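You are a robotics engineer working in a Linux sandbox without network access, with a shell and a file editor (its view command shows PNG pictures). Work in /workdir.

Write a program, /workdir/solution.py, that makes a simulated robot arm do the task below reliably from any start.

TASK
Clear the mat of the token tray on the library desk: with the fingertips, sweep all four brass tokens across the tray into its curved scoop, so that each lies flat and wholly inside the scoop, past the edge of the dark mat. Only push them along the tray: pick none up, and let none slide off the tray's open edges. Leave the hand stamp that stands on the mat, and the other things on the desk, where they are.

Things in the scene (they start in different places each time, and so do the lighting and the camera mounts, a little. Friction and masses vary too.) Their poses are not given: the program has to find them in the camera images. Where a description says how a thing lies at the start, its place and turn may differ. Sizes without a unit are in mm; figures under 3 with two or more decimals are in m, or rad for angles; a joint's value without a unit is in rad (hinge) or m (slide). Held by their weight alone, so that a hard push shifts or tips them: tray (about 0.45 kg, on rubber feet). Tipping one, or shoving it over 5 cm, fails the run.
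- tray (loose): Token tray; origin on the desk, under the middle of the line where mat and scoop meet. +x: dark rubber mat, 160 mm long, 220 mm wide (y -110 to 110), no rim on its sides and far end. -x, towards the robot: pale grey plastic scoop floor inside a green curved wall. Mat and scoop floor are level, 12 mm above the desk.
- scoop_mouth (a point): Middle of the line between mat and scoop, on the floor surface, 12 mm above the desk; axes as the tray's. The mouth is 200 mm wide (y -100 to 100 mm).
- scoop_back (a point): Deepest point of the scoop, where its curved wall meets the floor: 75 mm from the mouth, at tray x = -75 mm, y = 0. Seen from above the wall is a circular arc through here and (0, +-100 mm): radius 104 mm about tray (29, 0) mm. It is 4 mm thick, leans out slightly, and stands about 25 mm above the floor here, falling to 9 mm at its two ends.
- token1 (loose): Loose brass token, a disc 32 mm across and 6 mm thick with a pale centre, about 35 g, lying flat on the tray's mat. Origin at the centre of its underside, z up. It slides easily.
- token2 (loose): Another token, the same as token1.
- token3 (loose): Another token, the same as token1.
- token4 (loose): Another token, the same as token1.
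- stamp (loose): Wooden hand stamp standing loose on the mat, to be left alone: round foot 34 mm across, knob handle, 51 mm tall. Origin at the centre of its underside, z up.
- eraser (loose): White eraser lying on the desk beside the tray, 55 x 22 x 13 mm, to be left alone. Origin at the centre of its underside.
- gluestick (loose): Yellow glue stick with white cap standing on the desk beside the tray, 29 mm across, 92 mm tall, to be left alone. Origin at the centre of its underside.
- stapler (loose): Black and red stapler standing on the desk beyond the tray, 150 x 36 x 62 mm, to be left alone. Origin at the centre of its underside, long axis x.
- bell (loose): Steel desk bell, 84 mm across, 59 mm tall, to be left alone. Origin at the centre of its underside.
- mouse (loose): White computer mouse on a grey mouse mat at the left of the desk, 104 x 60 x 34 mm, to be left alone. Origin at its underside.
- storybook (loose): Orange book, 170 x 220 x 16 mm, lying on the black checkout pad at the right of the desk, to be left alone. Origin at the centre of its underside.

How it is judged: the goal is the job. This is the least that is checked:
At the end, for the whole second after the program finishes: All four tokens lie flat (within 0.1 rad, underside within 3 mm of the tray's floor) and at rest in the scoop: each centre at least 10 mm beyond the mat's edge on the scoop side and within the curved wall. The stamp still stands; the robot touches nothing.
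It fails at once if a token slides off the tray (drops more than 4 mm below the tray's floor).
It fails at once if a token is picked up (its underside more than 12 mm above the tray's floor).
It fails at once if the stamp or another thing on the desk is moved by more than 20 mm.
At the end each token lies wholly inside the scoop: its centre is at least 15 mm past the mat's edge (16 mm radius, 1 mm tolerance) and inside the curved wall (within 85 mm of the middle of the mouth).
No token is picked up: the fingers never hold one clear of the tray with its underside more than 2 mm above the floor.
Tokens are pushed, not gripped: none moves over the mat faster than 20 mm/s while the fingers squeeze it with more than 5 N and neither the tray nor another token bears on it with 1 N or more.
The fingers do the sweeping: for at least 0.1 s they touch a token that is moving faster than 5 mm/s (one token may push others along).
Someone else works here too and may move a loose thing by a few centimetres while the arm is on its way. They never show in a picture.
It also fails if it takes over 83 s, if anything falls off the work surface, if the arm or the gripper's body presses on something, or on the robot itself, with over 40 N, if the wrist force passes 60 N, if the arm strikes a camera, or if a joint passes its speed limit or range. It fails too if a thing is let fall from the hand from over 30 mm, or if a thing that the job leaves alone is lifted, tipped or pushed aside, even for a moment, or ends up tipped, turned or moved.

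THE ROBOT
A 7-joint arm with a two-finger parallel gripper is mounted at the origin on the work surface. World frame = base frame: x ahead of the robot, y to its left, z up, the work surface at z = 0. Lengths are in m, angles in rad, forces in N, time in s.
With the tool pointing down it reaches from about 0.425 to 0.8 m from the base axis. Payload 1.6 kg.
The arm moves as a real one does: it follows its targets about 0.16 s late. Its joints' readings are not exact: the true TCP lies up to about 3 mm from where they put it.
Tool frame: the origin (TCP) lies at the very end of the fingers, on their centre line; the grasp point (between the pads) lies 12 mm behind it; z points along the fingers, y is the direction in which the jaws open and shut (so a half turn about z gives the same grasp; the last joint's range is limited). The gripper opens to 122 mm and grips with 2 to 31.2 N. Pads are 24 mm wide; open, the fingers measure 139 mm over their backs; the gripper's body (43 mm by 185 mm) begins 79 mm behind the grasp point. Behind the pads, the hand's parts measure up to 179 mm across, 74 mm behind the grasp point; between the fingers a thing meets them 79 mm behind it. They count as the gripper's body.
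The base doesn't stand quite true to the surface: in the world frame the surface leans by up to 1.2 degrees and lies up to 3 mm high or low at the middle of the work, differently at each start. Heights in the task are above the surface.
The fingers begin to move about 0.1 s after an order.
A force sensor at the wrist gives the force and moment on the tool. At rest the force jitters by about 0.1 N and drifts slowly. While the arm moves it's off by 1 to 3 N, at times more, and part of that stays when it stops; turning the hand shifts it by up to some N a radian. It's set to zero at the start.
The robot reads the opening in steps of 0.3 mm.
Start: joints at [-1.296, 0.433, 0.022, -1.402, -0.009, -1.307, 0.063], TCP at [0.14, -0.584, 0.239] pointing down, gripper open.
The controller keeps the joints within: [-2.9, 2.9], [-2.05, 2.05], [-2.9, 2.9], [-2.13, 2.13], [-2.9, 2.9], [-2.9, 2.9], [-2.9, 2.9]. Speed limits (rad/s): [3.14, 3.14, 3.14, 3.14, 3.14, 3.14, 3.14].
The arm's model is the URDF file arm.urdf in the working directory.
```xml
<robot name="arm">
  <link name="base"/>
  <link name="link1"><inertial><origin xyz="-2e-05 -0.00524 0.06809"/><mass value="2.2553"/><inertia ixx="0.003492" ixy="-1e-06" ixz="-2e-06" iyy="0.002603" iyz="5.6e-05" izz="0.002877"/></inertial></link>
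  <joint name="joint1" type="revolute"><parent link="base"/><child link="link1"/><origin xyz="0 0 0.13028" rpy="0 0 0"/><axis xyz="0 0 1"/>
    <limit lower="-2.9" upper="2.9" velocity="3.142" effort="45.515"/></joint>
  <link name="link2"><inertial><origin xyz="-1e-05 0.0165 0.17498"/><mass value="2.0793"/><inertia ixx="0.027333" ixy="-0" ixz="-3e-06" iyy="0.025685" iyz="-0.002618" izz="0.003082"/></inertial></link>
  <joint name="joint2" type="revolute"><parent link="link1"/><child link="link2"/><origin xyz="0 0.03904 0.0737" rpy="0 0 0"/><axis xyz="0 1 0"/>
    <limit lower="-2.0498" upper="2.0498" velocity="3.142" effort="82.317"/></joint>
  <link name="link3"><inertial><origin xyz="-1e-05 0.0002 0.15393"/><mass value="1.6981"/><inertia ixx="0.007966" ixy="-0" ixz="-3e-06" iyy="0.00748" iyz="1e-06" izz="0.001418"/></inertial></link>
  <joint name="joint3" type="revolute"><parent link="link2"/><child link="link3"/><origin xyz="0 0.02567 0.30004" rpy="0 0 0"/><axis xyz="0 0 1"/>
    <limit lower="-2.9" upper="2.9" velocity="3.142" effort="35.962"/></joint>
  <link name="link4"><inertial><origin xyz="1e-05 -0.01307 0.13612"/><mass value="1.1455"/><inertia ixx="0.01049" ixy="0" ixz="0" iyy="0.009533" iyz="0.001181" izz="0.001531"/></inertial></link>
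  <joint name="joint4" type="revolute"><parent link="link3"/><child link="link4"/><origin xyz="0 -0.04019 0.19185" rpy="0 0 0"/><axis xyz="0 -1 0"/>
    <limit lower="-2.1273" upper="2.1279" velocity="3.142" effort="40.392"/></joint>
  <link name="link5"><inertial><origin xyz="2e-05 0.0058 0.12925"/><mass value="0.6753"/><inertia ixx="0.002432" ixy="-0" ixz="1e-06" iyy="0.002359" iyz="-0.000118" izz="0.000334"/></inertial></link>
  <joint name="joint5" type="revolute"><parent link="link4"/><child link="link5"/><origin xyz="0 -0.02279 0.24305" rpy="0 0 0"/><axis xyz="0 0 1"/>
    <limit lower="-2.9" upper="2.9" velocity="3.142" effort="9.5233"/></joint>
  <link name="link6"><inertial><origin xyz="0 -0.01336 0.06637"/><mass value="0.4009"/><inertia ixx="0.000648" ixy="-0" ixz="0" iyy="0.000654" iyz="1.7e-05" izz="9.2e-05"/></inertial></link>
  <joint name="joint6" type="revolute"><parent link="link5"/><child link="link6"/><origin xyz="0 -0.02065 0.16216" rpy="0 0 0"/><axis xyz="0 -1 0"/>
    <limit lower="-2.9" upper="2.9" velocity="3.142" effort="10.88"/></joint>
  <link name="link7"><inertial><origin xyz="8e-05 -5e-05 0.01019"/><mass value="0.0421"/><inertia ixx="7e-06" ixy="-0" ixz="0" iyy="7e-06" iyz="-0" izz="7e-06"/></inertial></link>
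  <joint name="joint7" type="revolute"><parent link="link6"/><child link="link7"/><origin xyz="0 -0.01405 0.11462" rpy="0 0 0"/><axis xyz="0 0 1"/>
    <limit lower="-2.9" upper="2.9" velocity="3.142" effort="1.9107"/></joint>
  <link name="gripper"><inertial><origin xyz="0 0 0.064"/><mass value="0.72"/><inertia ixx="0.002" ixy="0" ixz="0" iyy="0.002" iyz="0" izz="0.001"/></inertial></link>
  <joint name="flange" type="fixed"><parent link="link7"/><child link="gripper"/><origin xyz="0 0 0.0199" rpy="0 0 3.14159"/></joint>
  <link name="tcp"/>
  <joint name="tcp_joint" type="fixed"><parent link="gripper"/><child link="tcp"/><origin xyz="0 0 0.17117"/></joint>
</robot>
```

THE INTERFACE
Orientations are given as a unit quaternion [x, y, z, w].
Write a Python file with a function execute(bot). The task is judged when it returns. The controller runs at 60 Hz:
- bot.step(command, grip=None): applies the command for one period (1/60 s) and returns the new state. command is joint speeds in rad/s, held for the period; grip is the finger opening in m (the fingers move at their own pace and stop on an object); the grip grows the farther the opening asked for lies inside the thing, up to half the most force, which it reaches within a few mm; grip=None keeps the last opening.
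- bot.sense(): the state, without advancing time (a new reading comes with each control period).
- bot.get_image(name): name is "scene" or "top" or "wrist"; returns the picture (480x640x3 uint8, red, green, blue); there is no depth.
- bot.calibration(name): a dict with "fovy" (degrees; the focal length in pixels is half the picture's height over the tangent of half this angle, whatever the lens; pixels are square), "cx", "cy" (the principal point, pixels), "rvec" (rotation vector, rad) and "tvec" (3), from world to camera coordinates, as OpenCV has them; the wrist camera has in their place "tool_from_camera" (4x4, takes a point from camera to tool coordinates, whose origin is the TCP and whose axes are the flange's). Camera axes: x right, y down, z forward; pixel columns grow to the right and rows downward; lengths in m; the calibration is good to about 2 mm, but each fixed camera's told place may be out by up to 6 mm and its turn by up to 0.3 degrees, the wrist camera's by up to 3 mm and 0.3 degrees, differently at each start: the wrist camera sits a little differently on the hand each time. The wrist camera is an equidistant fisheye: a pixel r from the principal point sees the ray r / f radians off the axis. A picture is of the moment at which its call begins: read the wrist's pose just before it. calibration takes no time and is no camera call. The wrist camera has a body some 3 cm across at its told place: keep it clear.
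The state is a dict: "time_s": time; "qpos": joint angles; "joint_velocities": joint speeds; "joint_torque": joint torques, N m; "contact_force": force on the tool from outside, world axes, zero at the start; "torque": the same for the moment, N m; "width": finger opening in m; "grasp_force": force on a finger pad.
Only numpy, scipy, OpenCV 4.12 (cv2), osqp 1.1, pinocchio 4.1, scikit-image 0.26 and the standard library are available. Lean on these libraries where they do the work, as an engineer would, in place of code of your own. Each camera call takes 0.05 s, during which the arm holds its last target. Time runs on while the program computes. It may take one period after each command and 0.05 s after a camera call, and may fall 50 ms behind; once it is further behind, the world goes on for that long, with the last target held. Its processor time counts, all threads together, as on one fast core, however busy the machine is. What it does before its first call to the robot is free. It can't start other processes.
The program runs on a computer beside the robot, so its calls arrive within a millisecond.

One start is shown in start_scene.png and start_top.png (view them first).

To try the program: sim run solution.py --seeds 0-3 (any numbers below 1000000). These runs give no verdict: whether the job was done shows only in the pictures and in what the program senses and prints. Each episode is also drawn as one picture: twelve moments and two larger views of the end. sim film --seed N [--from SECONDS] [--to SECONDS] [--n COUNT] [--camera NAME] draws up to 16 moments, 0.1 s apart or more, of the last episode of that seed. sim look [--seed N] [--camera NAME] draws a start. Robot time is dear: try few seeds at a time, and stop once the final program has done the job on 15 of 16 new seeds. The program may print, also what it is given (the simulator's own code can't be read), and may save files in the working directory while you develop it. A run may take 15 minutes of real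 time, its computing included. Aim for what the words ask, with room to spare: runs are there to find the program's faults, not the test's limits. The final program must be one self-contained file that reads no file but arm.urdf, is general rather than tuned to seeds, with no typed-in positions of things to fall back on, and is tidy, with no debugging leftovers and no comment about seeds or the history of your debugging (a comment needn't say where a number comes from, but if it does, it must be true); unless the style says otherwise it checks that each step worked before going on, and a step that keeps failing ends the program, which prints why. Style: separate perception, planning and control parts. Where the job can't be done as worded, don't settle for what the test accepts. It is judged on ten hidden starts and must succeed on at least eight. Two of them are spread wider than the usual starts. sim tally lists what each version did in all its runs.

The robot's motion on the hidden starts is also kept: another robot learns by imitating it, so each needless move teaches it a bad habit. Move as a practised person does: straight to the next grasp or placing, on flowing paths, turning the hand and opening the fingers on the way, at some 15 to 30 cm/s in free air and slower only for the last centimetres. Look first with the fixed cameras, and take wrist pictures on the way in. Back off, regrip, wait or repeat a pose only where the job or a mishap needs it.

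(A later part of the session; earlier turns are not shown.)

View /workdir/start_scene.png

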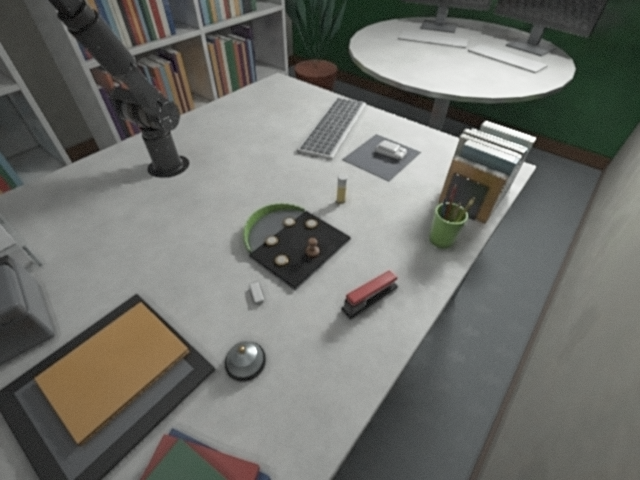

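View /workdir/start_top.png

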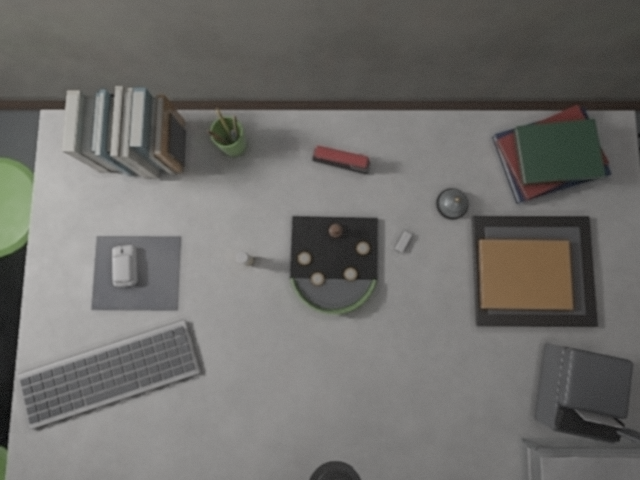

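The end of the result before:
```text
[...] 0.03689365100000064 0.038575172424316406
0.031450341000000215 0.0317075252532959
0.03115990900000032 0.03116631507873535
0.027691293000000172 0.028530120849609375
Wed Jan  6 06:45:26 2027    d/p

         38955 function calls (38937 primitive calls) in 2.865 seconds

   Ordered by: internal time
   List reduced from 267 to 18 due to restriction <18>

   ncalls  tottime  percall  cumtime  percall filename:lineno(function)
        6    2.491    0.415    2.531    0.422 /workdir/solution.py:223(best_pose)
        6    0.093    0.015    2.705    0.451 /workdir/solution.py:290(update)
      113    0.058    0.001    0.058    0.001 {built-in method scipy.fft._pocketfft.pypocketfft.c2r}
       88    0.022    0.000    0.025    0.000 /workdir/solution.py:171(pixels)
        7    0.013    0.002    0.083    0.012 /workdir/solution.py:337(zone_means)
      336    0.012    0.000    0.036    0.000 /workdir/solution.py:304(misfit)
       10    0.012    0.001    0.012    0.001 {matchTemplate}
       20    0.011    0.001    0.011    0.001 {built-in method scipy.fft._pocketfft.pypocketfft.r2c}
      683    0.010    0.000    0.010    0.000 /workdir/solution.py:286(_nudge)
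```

```bash
cd /workdir; cat > hook.py <<'E'

# ---- development recorder
import pickle as _p, copy as _c, os as _o, time as _t
_exec=execute
def execute(bot):
    R=dict(steps=[],pics=[],ev=[]); SW=[]
    class B:
        def step(s,c,g=None):
            r=bot.step(c,g); R['steps'].append((SW[0].arm.pose.copy(),SW[0].arm.offset.copy(),c,r,SW[0].arm.tool(r['qpos'])[:3,3])); return r
        def sense(s): return bot.sense()
        def calibration(s,n): return bot.calibration(n)
        def get_image(s,n):
            st=bot.sense(); im=bot.get_image(n); R['pics'].append([n,st,im,bot.calibration(n)]); return im
    oi=Sweeper.__init__
    def init(s,b): SW.append(s); oi(s,b)
    Sweeper.__init__=init
    saved={}
    def wrap(name):
        f=saved[name]=getattr(Sweeper,name)
        def g(s,*a):
            t=s.arm.state['time_s']; r=f(s,*a)
            if name=='look': R['pics'][-1]+= [r,_c.deepcopy(s.scene.tray.pose),s.scene.tokens.copy(),s.scene.stamp.copy()]
            elif name=='plan': R['ev'].append((t,name,r and (r.token,r.slot,r.bend,r.poses)))
            elif name=='find_floor': R['ev'].append((t,name,s.floor_point)); R['floor']=s.floor_point
            else: R['ev'].append((t,name,s.arm.state['time_s']))
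            return r
        setattr(Sweeper,name,g)
    for n in ('look','plan','find_floor','push','withdraw','recover'): wrap(n)
    try: _exec(B())
    finally:
        Sweeper.__init__=oi
        for n,f in saved.items(): setattr(Sweeper,n,f)
        k='%08d'%(abs(bot.calibration('top')['cx'])*1e6%1e8); print('rec',k)
        _p.dump(R,open(f'd/r{k}.pkl','wb'))
E
cat > rp.py <<'E'
import pickle,sys,numpy as np,cv2,solution as S,ex1,viz,pinocchio as pin
np.set_printoptions(precision=1,suppress=True,linewidth=220)
out=[]
V='-v' in sys.argv
for k in [a for a in sys.argv[1:] if a[0]!='-']:
    R=pickle.load(open(f'd/r{k}.pkl','rb')); sc=S.Scene(); print('==',k)
    plans=[e for e in R['ev'] if e[1]=='plan']
    prev=None
    for n,s,im,cal,*x in R['pics']:
        p=S.Picture(im,cal,(ex1.fk(s['qpos']),s['width']) if n=='wrist' else None)
        for e in R['ev']:
            if e[1]=='push' and abs(e[2]-s['time_s'])<1e-6:
                pl=[q for q in plans if q[0]<=e[0]][-1][2]; sc.tokens[pl[0]]=S.SLOTS[pl[1]]; sc.token_lost[pl[0]]=True
        old=None if sc.tokens is None else (sc.tokens.copy(),sc.stamp.copy(),sc.tray.pose[:3,3].copy())
        ok=sc.refresh(p) if n=='wrist' else sc.survey(p)
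        if sc.tray.pose is None: continue
        h=S.transform(np.linalg.inv(sc.tray.pose),ex1.fk(s['qpos'])[:3,3])
        mv=None if old is None else np.r_[S.norm(sc.tokens-old[0]).max(),S.norm(sc.stamp-old[1]),S.norm(sc.tray.pose[:3,3]-old[2])]*1e3
        if V or not ok or not sc.complete or (mv is not None and mv.max()>(9 if prev=='top' else 4)):
          print('%5.2f'%s['time_s'],n,ok,sc.complete,'hand',h*1e3,'tray',sc.tray.pose[:3,3]*1e3,np.degrees(pin.rpy.matrixToRpy(sc.tray.pose[:3,:3])).round(2).tolist(),'tok',sc.tokens.ravel()*1e3,'st',sc.stamp*1e3,'mv',mv)
        prev=n
        if n=='top': st0=sc.stamp; tr0=sc.tray.pose.copy()
        pl=[q[2] for q in plans if q[0]>=s['time_s']][:1]
        if V or im is R['pics'][-1][2]: out.append(viz.draw(sc,p,[S.Stroke(*q) for q in pl if q],k[:4]+' %.2f'%s['time_s'])[0])
    t=np.array([x[3]['time_s'] for x in R['steps']]); P=np.array([x[4] for x in R['steps']]); F=np.array([x[3]['contact_force'] for x in R['steps']])
    T=sc.tray.pose; H=S.transform(np.linalg.inv(T),P)
    fl=S.transform(np.linalg.inv(T),R['floor'])[2] if R.get('floor') is not None else np.nan
    print('stalls',[(round(a,2),round(b,2)) for a,b in zip(t.tolist(),np.diff(t).tolist()) if b>.07],'t0 %.2f floor %.1f'%(t[0],fl*1e3),'final',sc.tokens.ravel()*1e3)
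    print('plans',[tuple(map(int,e[2][:3])) for e in plans if e[2]])
    for e in R['ev']:
        if e[1]=='push':
            m=(t>e[0]+.4)&(t<=e[2]); z=(H[m,2]-fl)*1e3
            if m.any(): print('  push %.2f-%.2f z %.1f..%.1f'%(e[0],e[2],z.min(),z.max()),'Fptp',np.ptp(F[m],axis=0),'grasp',max(x[3]['grasp_force'] for x,k in zip(R['steps'],m) if k))
        if e[1]=='find_floor' and '-t' in sys.argv:
            for i in np.flatnonzero((t>e[0]-.3)&(t<e[0]+1.6))[::2]: print('%.2f'%t[i],'ref %.2f'%(R['steps'][i][0][2]*1e3),(P[i]*1e3).round(2).tolist(),F[i])
    if '-s' in sys.argv: print((S.norm(np.diff(P[::6],axis=0))/np.diff(t[::6])*100).round().astype(int))
viz.sheet(out,6,'m.png')
E
cat solution.py hook.py > dev.py; sim run dev.py --seeds 2
```

```text
seed 2: ran (5.85 s, 0.38 s of it while the program computed)
  peaks (forces smoothed over 0.04 s; joint_speed as a share of its limit): {'wrist_N': 11.21, 'joint_speed': 0.22}
  printed:
    Looking again: a push was blocked.
    Looking again: the hand bumped into something.
    Looking again: the hand bumped into something.
    Stopped: the hand bumped into something.
    rec 24898308
seed 2 drawn, picture: /workdir/pics/film_2_2.png
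1 run
```

```bash
cd /workdir; python3 rp.py 24898308 -v -t -s
```

View /workdir/m.png

```text
== 24898308
 0.00 top True True hand [-211.3 -647.2  226. ] tray [554.9 -38.5  12. ] [0.0, 0.0, -18.88] tok [112.9   0.7  53.5   9.5 108.2  72.1  10.7 -55.7] st [114.4 -71.4] mv None
 2.35 wrist True True hand [ -27.7 -217.7  194.9] tray [551.8 -37.7   9.4] [0.37, -0.27, -19.15] tok [113.5   0.2  53.7   9.6 108.7  73.2   9.8 -56.8] st [115.4 -73.6] mv [1.4 2.4 4.1]
 2.75 wrist True True hand [  10.2 -134.9  170.1] tray [551.1 -37.5   9.6] [0.46, -0.19, -19.11] tok [113.2   0.1  53.5   9.3 108.3  72.3   9.8 -56.5] st [115.3 -74.9] mv [1.  1.4 0.8]
 3.07 wrist True True hand [ 37.8 -67.4 118.1] tray [550.2 -38.1   9.7] [0.61, -0.14, -19.13] tok [113.    0.1  53.4   9.3 108.2  71.8   9.4 -55.8] st [113.9 -73.6] mv [0.9 2.  1. ]
stalls [(2.35, 0.12), (3.07, 0.15)] t0 0.32 floor 1.3 final [113.    0.1  53.4   9.3 108.2  71.8   9.4 -55.8]
plans [(3, 0, 0), (3, 0, 0), (3, 0, 0), (3, 0, 0)]
3.35 ref 39.19 [575.38, -105.45, 72.95] [2.2 0.5 0.3]
3.38 ref 34.11 [575.13, -105.07, 66.48] [ 0.6  1.3 -0.1]
3.42 ref 29.69 [574.38, -104.82, 60.31] [0.2 1.5 0.1]
3.45 ref 25.94 [573.7, -104.77, 54.36] [-0.1  2.  -0.1]
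3.48 ref 22.86 [573.2, -104.78, 48.71] [-0.2  1.5 -0.2]
3.52 ref 20.44 [572.9, -104.78, 43.55] [0.7 1.9 0.1]
3.55 ref 18.72 [572.79, -104.81, 38.92] [ 0.5  1.7 -0.1]
3.58 ref 17.83 [572.8, -105.02, 34.67] [0.5 1.5 0.2]
3.62 ref 17.24 [572.69, -105.43, 30.77] [-0.1  0.9 -0.1]
3.65 ref 16.97 [572.44, -105.92, 27.36] [ 0.3  0.9 -0.5]
3.68 ref 16.57 [572.02, -106.35, 24.6] [-0.   0.6 -0.1]
3.72 ref 16.17 [571.6, -106.62, 22.4] [-0.1  1.  -0.2]
3.75 ref 15.77 [571.34, -106.81, 20.63] [-0.2  1.6  0.2]
3.78 ref 15.37 [571.15, -106.96, 19.16] [-0.2  1.8  0.2]
3.82 ref 14.97 [570.96, -107.11, 17.93] [-0.   1.7  0.4]
3.85 ref 14.57 [570.76, -107.36, 16.88] [-0.   1.7  0.6]
3.88 ref 14.17 [570.56, -107.74, 15.95] [0.1 1.7 0.3]
3.92 ref 13.77 [570.35, -108.19, 15.15] [0.1 1.7 0.2]
3.95 ref 13.37 [570.14, -108.63, 14.43] [0.3 1.6 0.3]
3.98 ref 12.97 [569.96, -109.05, 13.75] [ 0.4  1.7 -0. ]
4.02 ref 12.57 [569.81, -109.4, 13.13] [ 0.2  1.4 -0.3]
4.05 ref 12.17 [569.67, -109.69, 12.55] [ 0.8  1.  -0.1]
4.08 ref 11.77 [569.56, -109.94, 12.01] [0.5 1.1 0. ]
4.12 ref 11.37 [569.46, -110.16, 11.49] [0.2 1.2 0.3]
4.15 ref 10.97 [569.38, -110.34, 11.0] [0.1 1.3 0.2]
4.18 ref 10.57 [569.31, -110.5, 10.51] [-0.2  1.4  0.4]
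4.22 ref 12.29 [569.32, -110.51, 10.45] [0.2 1.9 1.4]
4.25 ref 12.66 [569.33, -110.51, 10.39] [0.  1.7 2.9]
4.28 ref 12.93 [569.33, -110.52, 10.38] [0.3 1.9 3.2]
4.32 ref 12.93 [569.33, -110.53, 10.39] [0.1 2.  2.8]
4.35 ref 12.93 [569.33, -110.52, 10.37] [0.3 1.8 3.9]
4.38 ref 12.92 [569.31, -110.51, 10.29] [0.4 2.  6.6]
4.42 ref 10.26 [569.29, -110.5, 10.23] [0.5 2.  9.9]
4.45 ref 10.22 [569.27, -110.51, 10.21] [0.4 2.4 9.1]
4.48 ref 10.21 [569.28, -110.51, 10.19] [ 0.3  2.5 11.5]
4.52 ref 10.17 [569.3, -110.57, 10.17] [ 0.4  3.7 11.2]
4.55 ref 10.17 [569.3, -110.59, 10.16] [ 0.6  4.5 11. ]
[ 0  2  4 11 23 29 30 27 28 28 28 28 28 28 28 28 28 28 28 27 26 17 24 32 27 26 20 19 17 13  9  5  3  3  2  1  0  0  0]
```

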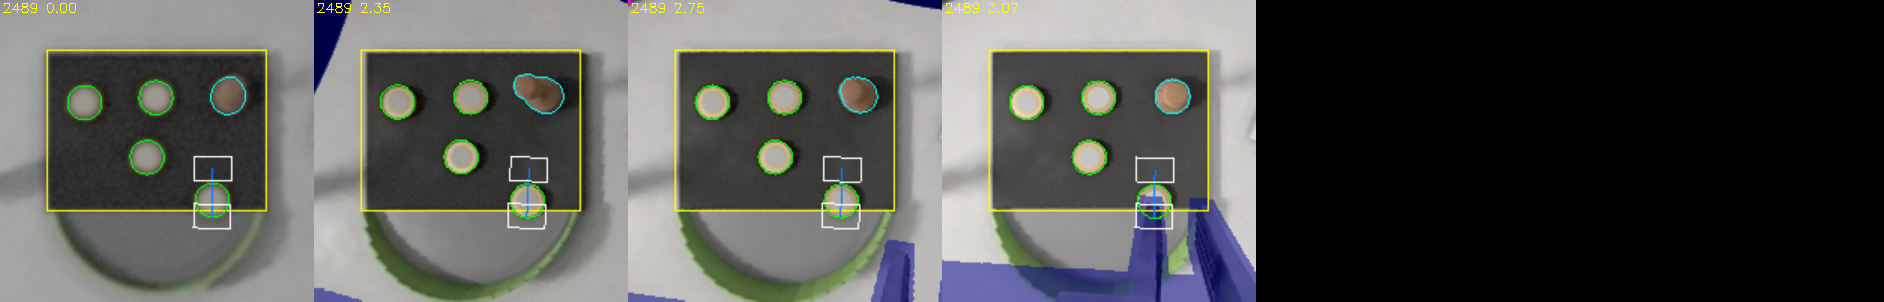

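```bash
cd /workdir; cat > an2.py <<'E'
import pickle,sys,numpy as np
np.set_printoptions(precision=1,suppress=True,linewidth=220)
R=pickle.load(open(f'd/r{sys.argv[1]}.pkl','rb'))
q0=R['pics'][0][1]['qpos']
Q=q0+np.cumsum([x[2] for x in R['steps']],0)/60
J=[0,1,3,5,6]
for i,x in enumerate(R['steps']):
    t=x[3]['time_s']
    if float(sys.argv[2])<t<float(sys.argv[3]) and i%int(sys.argv[4])==0: print('%.2f'%t,'cmd',x[2][J]*100,'q-tgt',(x[3]['qpos']-Q[i])[J]*1e3,'off',x[1][J]*1e3,'v',x[3]['joint_velocities'][J]*100,'e',(x[4]-x[0][:3])*1e3,'Fz %.1f'%x[3]['contact_force'][2])
E
python3 an2.py 24898308 0 6 4
```

```text
0.32 cmd [ 3.5 -1.8 -2.9  0.8  1.4] q-tgt [-0.4  0.1  0.7 -0.4 -0.2] off [0. 0. 0. 0. 0.] v [-0.6 -0.  -0.   0.1 -0.3] e [ 0.  -0.1  0.2] Fz -0.3
0.38 cmd [ 7.  -4.6 -7.4  2.5  0.8] q-tgt [-3.7  2.   3.8 -1.5 -1. ] off [ 0.  -0.   0.  -0.1 -0. ] v [ 0.   0.2 -0.1 -0.1  0.1] e [-1.4 -1.5  0.2] Fz -0.1
0.45 cmd [ 13.   -9.2 -14.4   5.    0.3] q-tgt [-10.6   6.5  11.6  -4.2  -1.4] off [-0.1 -0.1  0.1 -0.2 -0. ] v [ 1.5 -1.6 -0.1  0.1  0.5] e [-4.5 -4.9  0.5] Fz -0.5
0.52 cmd [ 19.2 -13.3 -21.5   7.4   0.1] q-tgt [-20.7  12.   23.9  -8.   -1.3] off [-0.3 -0.1  0.6 -0.3 -0.1] v [ 2.1 -5.8 -2.7  5.2 -0.5] e [ -9.5 -10.4   1.9] Fz -0.1
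0.58 cmd [ 26.  -16.9 -26.8   8.2   0.1] q-tgt [-33.9  17.3  34.7  -8.6  -1.5] off [-1.  -0.2  1.1 -0.2 -0.3] v [  4.7  -9.1 -14.7   1.2  -0.3] e [-15.9 -16.6   2.9] Fz 0.7
0.65 cmd [ 31.9 -20.3 -31.5  10.7   0.6] q-tgt [-47.5  23.   41.6 -12.1  -1.9] off [-1.8 -0.3  1.2  0.  -0.5] v [ 20.7 -11.4 -22.3   8.5  -1.1] e [-24.4 -21.1   2.4] Fz -0.0
0.72 cmd [ 38.4 -23.3 -35.8  12.3   1.3] q-tgt [-56.8  28.1  47.7 -16.2  -2.2] off [-2.  -0.4  1.2  0.1 -0.7] v [ 25.3 -16.7 -26.7   4.    1. ] e [-31.3 -24.9   2. ] Fz 0.4
0.78 cmd [ 44.8 -25.1 -38.7  13.5   2.3] q-tgt [-64.8  32.4  53.5 -19.6  -3.5] off [-2.1 -0.5  1.1  0.  -0.9] v [ 33.6 -20.  -31.7  10.4  -0.2] e [-33.2 -28.4   1.8] Fz 0.4
0.85 cmd [ 46.1 -23.5 -36.3  12.7   3.7] q-tgt [-70.4  34.6  56.5 -20.5  -6.4] off [-2.2 -0.6  1.1 -0.  -1.1] v [ 44.8 -21.6 -33.9  16.1  -2.6] e [-31.3 -30.6   1.7] Fz 0.1
0.92 cmd [ 47.3 -21.8 -33.9  11.7   5.4] q-tgt [-70.3  34.3  56.4 -19.3  -9.3] off [-2.2 -0.7  1.   0.1 -1.5] v [ 47.9 -23.9 -35.9  12.9   2.6] e [-29.2 -31.7   2. ] Fz 0.1
0.98 cmd [ 48.5 -20.1 -31.5  11.2   6.5] q-tgt [-69.3  32.5  54.7 -18.9 -11.5] off [-2.1 -0.8  1.   0.1 -2. ] v [ 50.3 -23.  -34.4  11.8   4. ] e [-27.3 -31.7   2.6] Fz 1.2
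1.05 cmd [ 49.6 -18.3 -29.2  10.7   7.3] q-tgt [-70.1  30.   52.  -18.3 -13.6] off [-2.1 -0.9  0.9  0.2 -2.3] v [ 46.8 -21.6 -33.6  11.5   3.5] e [-25.8 -31.4   2.9] Fz 0.2
1.12 cmd [ 50.7 -16.4 -26.8  10.2   8.4] q-tgt [-72.7  27.3  48.7 -17.7 -15.2] off [-2.  -1.   0.9  0.3 -2.6] v [ 46.8 -20.4 -31.3  10.3   6. ] e [-26.7 -31.8   3.3] Fz 0.5
1.18 cmd [ 51.8 -14.6 -24.5   9.8   9.3] q-tgt [-74.8  24.4  45.3 -17.5 -16.7] off [-1.9 -1.2  0.9  0.3 -2.7] v [ 49.7 -18.6 -29.5  10.6   7.4] e [-26.8 -31.6   3.6] Fz -0.5
1.25 cmd [ 52.7 -12.6 -22.1   9.3  10.2] q-tgt [-76.   21.4  41.8 -16.8 -18.2] off [-1.8 -1.3  0.8  0.3 -2.8] v [ 50.7 -16.8 -27.2  10.6   8. ] e [-26.3 -31.4   3.8] Fz -0.6
1.32 cmd [ 53.6 -10.6 -19.8   9.   11. ] q-tgt [-77.6  18.3  38.2 -16.2 -19.6] off [-1.8 -1.4  0.8  0.2 -2.9] v [ 51.  -15.1 -25.1   9.8   9. ] e [-26.5 -31.4   4.1] Fz -0.4
1.38 cmd [ 54.3  -8.6 -17.4   8.6  11.7] q-tgt [-79.   15.1  34.5 -15.6 -20.9] off [-1.7 -1.6  0.7  0.2 -2.9] v [ 52.7 -13.1 -22.7   9.6   9.8] e [-26.6 -31.4   4.3] Fz -1.2
1.45 cmd [ 54.9  -6.5 -15.    8.3  12.3] q-tgt [-80.1  11.9  30.9 -15.  -22. ] off [-1.6 -1.8  0.7  0.2 -2.9] v [ 53.1 -11.4 -20.2   9.   10.9] e [-26.5 -31.3   4.5] Fz -1.0
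1.52 cmd [ 55.4  -4.4 -12.7   8.   12.7] q-tgt [-81.2   8.6  27.3 -14.5 -23. ] off [-1.6 -2.   0.6  0.1 -3. ] v [ 53.9  -9.1 -17.6   8.7  11.4] e [-26.7 -31.3   4.7] Fz -0.7
1.58 cmd [ 55.7  -2.3 -10.3   7.8  13. ] q-tgt [-82.    5.3  23.6 -14.1 -23.8] off [-1.5 -2.3  0.6  0.1 -3. ] v [ 54.8  -7.  -15.6   8.4  11.9] e [-26.6 -31.3   4.9] Fz -0.1
1.65 cmd [55.8 -0.2 -8.   7.5 13.2] q-tgt [-82.5   2.   20.  -13.6 -24.4] off [-1.4 -2.5  0.6  0.  -3. ] v [ 55.   -5.1 -13.3   8.1  12.6] e [-26.7 -31.3   5.1] Fz -0.1
1.72 cmd [55.8  1.9 -5.7  7.3 13.2] q-tgt [-83.   -1.3  16.4 -13.3 -24.8] off [-1.4 -2.7  0.6 -0.  -3. ] v [ 55.3  -2.8 -11.1   7.7  12.6] e [-26.7 -31.3   5.3] Fz -1.1
1.78 cmd [55.6  3.9 -3.4  7.1 13.1] q-tgt [-83.   -4.6  12.8 -12.9 -25. ] off [-1.3 -2.8  0.6 -0.1 -3. ] v [55.4 -0.4 -8.5  7.6 13. ] e [-26.6 -31.1   5.4] Fz -0.6
1.85 cmd [55.3  6.  -1.2  6.9 12.8] q-tgt [-82.9  -7.9   9.2 -12.4 -24.9] off [-1.3 -2.9  0.7 -0.1 -3. ] v [55.3 -0.  -6.7  7.5 12.9] e [-26.5 -31.    5.6] Fz -0.7
1.92 cmd [54.8  8.4  1.1  6.8 12.4] q-tgt [-82.6 -13.    5.5 -12.3 -24.6] off [-1.2 -3.1  0.8 -0.1 -3. ] v [55.5 -0.1 -3.7  7.2 12.9] e [-26.7 -30.8   6.7] Fz 0.9
1.98 cmd [54.2 11.2  3.2  6.7 11.8] q-tgt [-81.9 -19.7   2.2 -11.9 -24.1] off [-1.2 -3.6  1.  -0.2 -3. ] v [55.6  0.  -1.8  6.6 12.6] e [-26.7 -30.8   8.5] Fz -0.5
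2.05 cmd [53.4 13.7  5.2  7.  11.1] q-tgt [-81.  -26.5  -0.8 -13.6 -23.3] off [-1.1 -4.6  1.2 -0.3 -3. ] v [54.6  5.8 -0.5  5.4 12.1] e [-27.1 -30.5  10.2] Fz 0.6
2.12 cmd [52.5 15.1  7.6  6.9 10.3] q-tgt [-80.  -30.8  -5.4 -13.8 -22.4] off [-1.  -5.3  1.4 -0.6 -3. ] v [54.1  9.7  0.2  7.6 11.7] e [-27.7 -30.   10.3] Fz -0.5
2.18 cmd [51.5 17.  10.2  6.9  9.4] q-tgt [-78.7 -34.3 -11.5 -13.6 -21.2] off [-1.  -5.7  1.3 -0.7 -3. ] v [53.5 12.1 -0.1  6.9 11.2] e [-28.7 -29.4   9.7] Fz 0.1
2.25 cmd [50.3 18.8 13.   7.2  8.4] q-tgt [-77.2 -37.3 -18.9 -14.6 -19.9] off [-0.9 -6.   0.6 -0.9 -3. ] v [52.6 15.2  4.1  2.4 10.1] e [-30.4 -28.5   8.8] Fz -0.1
2.32 cmd [49.  20.8 14.1  8.6  7.3] q-tgt [-75.6 -40.3 -23.3 -18.8 -18.4] off [-0.9 -6.3 -0.1 -1.7 -3.1] v [51.3 16.2  9.3  3.1  9.3] e [-31.7 -27.9   8.9] Fz -0.3
2.48 cmd [46.  23.6 14.9  8.6  5.5] q-tgt [-51.7 -37.3 -22.6  -8.5 -13. ] off [-0.7 -6.3 -0.3 -2.1 -3. ] v [34.5 13.7 12.3 -5.3  2.6] e [-20.7 -18.7   8. ] Fz -0.6
2.55 cmd [44.3 26.  14.7 10.7  7.2] q-tgt [-61.  -44.8 -25.4 -15.8 -14.3] off [-0.4 -6.2 -0.3 -1.2 -2.8] v [27.4 17.4 14.2 -9.1  2.4] e [-26.2 -24.5  11.3] Fz 0.8
2.62 cmd [42.6 28.2 13.9 15.   8. ] q-tgt [-70.  -49.7 -27.  -23.1 -15.5] off [-0.1 -6.2 -0.4 -1.5 -2.9] v [32.3 22.7 14.   6.7  5.3] e [-29.8 -29.2  13.7] Fz 0.1
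2.68 cmd [40.1 30.6 11.8 19.2  8. ] q-tgt [-70.8 -54.  -26.5 -27.3 -16. ] off [-0.1 -6.2 -0.6 -1.8 -3. ] v [41.4 23.9 14.4  9.2  7.3] e [-30.5 -32.3  16.7] Fz -0.0
2.75 cmd [88.9 83.8 17.1 67.  18.5] q-tgt [-76.9 -66.6 -25.2 -41.4 -18.5] off [-0.1 -6.3 -0.8 -2.  -3. ] v [46.1 28.8 14.4 16.9  2.9] e [-32.5 -34.8  24.5] Fz -0.6
2.87 cmd [24.8 35.  -4.5 40.1  4.8] q-tgt [-48.4 -64.  -12.7 -44.3 -15.2] off [-0.  -6.3 -1.1 -2.  -3.1] v [41.2 29.4 10.9 16.5  1. ] e [-21.2 -22.   28.2] Fz 0.2
2.93 cmd [ 17.3  36.  -13.3  49.9   3.8] q-tgt [-38.  -66.4  -1.5 -56.7 -16. ] off [ 0.1 -6.3 -1.5 -1.9 -3.5] v [28.  33.6  3.3 30.9  5.1] e [-16.7 -17.   34. ] Fz 0.3
3.00 cmd [ 10.1  35.4 -18.9  55.3   2.1] q-tgt [-29.1 -67.    9.6 -70.2 -13.7] off [ 0.2 -6.4 -2.3 -1.8 -3.9] v [24.5 35.7  0.6 31.4  4.2] e [-12.8 -13.7  38.7] Fz 0.3
3.07 cmd [ 11.7  87.9 -54.8 142.6   0.3] q-tgt [-19.  -76.   28.5 -96.6 -11.5] off [ 0.4 -6.4 -2.6 -1.7 -4.4] v [20.3 34.  -5.4 52.4  6.2] e [-7.  -8.3 50.4] Fz 0.5
3.27 cmd [ -0.5  26.1 -17.7  45.5 -11.3] q-tgt [ -0.1 -47.5  22.7 -64.5  -1.9] off [ 1.7 -5.7 -3.3 -0.5 -4.6] v [ 3.  17.  -8.4 39.9 -0.7] e [ 0.4  0.1 32.5] Fz 0.4
3.33 cmd [ -0.1  22.8 -14.5  37.3  -8.5] q-tgt [  1.2 -48.6  25.9 -59.8   4.9] off [ 2.9 -5.4 -3.6 -0.3 -4.9] v [  1.2  25.4 -16.4  56.9  -1.2] e [ 4.6 -0.5 34.2] Fz 0.3
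3.40 cmd [-0.  18.6 -9.8 28.2 -1.2] q-tgt [  1.9 -45.5  23.5 -56.3   4.2] off [ 3.3 -5.3 -3.5 -0.1 -4.9] v [  0.6  23.5 -15.   29.8  -4.7] e [ 4.5 -0.1 31.5] Fz -0.0
3.47 cmd [ 0.1 13.7 -6.6 19.9  0.7] q-tgt [  2.  -40.5  19.3 -51.6   0.2] off [ 3.3 -5.3 -3.4 -0.  -5. ] v [ -0.4  21.9 -13.1  30.7  -4.4] e [ 3.2  0.  27.2] Fz 0.1
3.53 cmd [ 0.3  8.1 -4.  11.6  0.3] q-tgt [  1.8 -33.7  14.7 -41.8  -2.2] off [ 3.1 -5.3 -3.2 -0.  -5. ] v [  0.6  18.6 -10.4  27.9  -1. ] e [ 2.6  0.  21.7] Fz -0.1
3.60 cmd [ 0.3  2.6 -1.8  3.6 -0.1] q-tgt [  1.7 -24.9  10.5 -28.4  -3.1] off [ 2.9 -5.4 -2.8 -0.  -4.8] v [-0.4 16.3 -7.8 24.  -0.6] e [ 2.5 -0.4 15.1] Fz 0.2
3.67 cmd [ 0.   1.7 -0.7  2.4  0.1] q-tgt [  1.4 -16.5   6.8 -16.9  -3.4] off [ 2.8 -5.5 -2.4 -0.1 -4.7] v [-0.1 11.8 -5.3 14.1 -0.2] e [ 2.  -1.3  9.1] Fz -0.2
3.73 cmd [ 0.   1.7 -0.7  2.4  0.1] q-tgt [  1.4 -11.4   4.4 -11.5  -3.6] off [ 2.8 -5.5 -2.4 -0.1 -4.7] v [ 0.2  7.7 -3.1  8.4 -0.5] e [ 1.2 -1.9  5.5] Fz -0.3
3.80 cmd [ 0.   1.7 -0.7  2.4  0.1] q-tgt [ 1.4 -8.2  3.2 -8.4 -3.7] off [ 2.8 -5.5 -2.4 -0.1 -4.7] v [-0.5  5.2 -2.2  5.5  0.2] e [ 0.8 -2.2  3.4] Fz 0.5
3.87 cmd [ 0.   1.7 -0.7  2.4  0.1] q-tgt [ 0.8 -6.2  2.6 -6.9 -3.7] off [ 2.8 -5.5 -2.4 -0.1 -4.7] v [-1.   3.8 -1.5  4.3 -0.2] e [ 0.4 -2.7  2. ] Fz 0.4
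3.93 cmd [ 0.   1.7 -0.7  2.4  0.1] q-tgt [-0.2 -4.9  2.2 -6.1 -3.8] off [ 2.8 -5.5 -2.4 -0.1 -4.7] v [-1.8  3.5 -1.   3.3  0.1] e [ 0.  -3.6  1.2] Fz 0.2
4.00 cmd [ 0.   1.7 -0.7  2.4  0.1] q-tgt [-1.3 -4.1  1.9 -5.7 -3.8] off [ 2.8 -5.5 -2.4 -0.1 -4.7] v [-1.5  2.7 -1.   2.9 -0.1] e [-0.4 -4.4  0.7] Fz 0.1
4.07 cmd [ 0.   1.7 -0.7  2.4  0.1] q-tgt [-2.2 -3.6  1.8 -5.5 -3.9] off [ 2.8 -5.5 -2.4 -0.1 -4.7] v [-1.3  2.5 -0.6  2.3 -0.4] e [-0.6 -5.   0.3] Fz -0.2
4.13 cmd [ 0.   1.7 -0.7  2.4  0.1] q-tgt [-2.9 -3.2  1.6 -5.4 -3.9] off [ 2.8 -5.5 -2.4 -0.1 -4.7] v [-1.3  2.2 -0.8  2.5 -0.2] e [-0.8 -5.4  0.1] Fz 0.2
4.20 cmd [ 0.   1.7 -0.7  2.4  0.1] q-tgt [-3.5 -3.1  1.7 -5.7 -4.2] off [ 2.8 -5.5 -2.4 -0.1 -4.7] v [-0.8  0.9  2.  -3.9  1.1] e [-0.9 -5.7  0. ] Fz 3.5
4.27 cmd [ 2.5 -4.  -2.3 -0.4  0.7] q-tgt [-4.4  1.6  1.9 -1.9 -6.1] off [ 2.1 -4.9 -2.  -0.4 -4.8] v [-0.2  0.3 -0.1  0.1 -2.1] e [-0.6 -5.8 -2.4] Fz 2.4
4.33 cmd [  4.1 -10.6 -19.7  10.2   3.1] q-tgt [-6.9  7.  11.3 -6.5 -8. ] off [ 0.8 -4.1 -1.3 -1.  -5.1] v [ 0.4 -0.1 -1.1  1.4  1.6] e [ 2.3 -6.9 -2.6] Fz 3.6
4.40 cmd [  5.6 -16.3 -30.6  14.9   4.5] q-tgt [-10.2  15.6  26.8 -11.6  -9.5] off [-0.2 -3.2 -0.8 -1.2 -5.3] v [ 0.1 -2.2 -5.1  8.2  3.2] e [ 7.9 -9.  -2.7] Fz 8.3
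4.47 cmd [-0.2 -1.8  2.2 -4.  -0.3] q-tgt [ 3.  -3.1 -2.9  3.4  5.1] off [-0.8 -2.8 -0.6 -1.1 -5.3] v [-1.   1.8  3.3 -5.9 -1.4] e [-0.1  0.  -0.3] Fz 9.8
4.53 cmd [-0.  -2.5  1.  -3.5 -0.1] q-tgt [ 1.  -2.5 -2.1  3.6  1. ] off [-1.3 -2.1 -0.1 -0.8 -5.3] v [-1.6  0.1  0.2 -0.6 -1.6] e [-0.  -0.  -0.3] Fz 10.2
```

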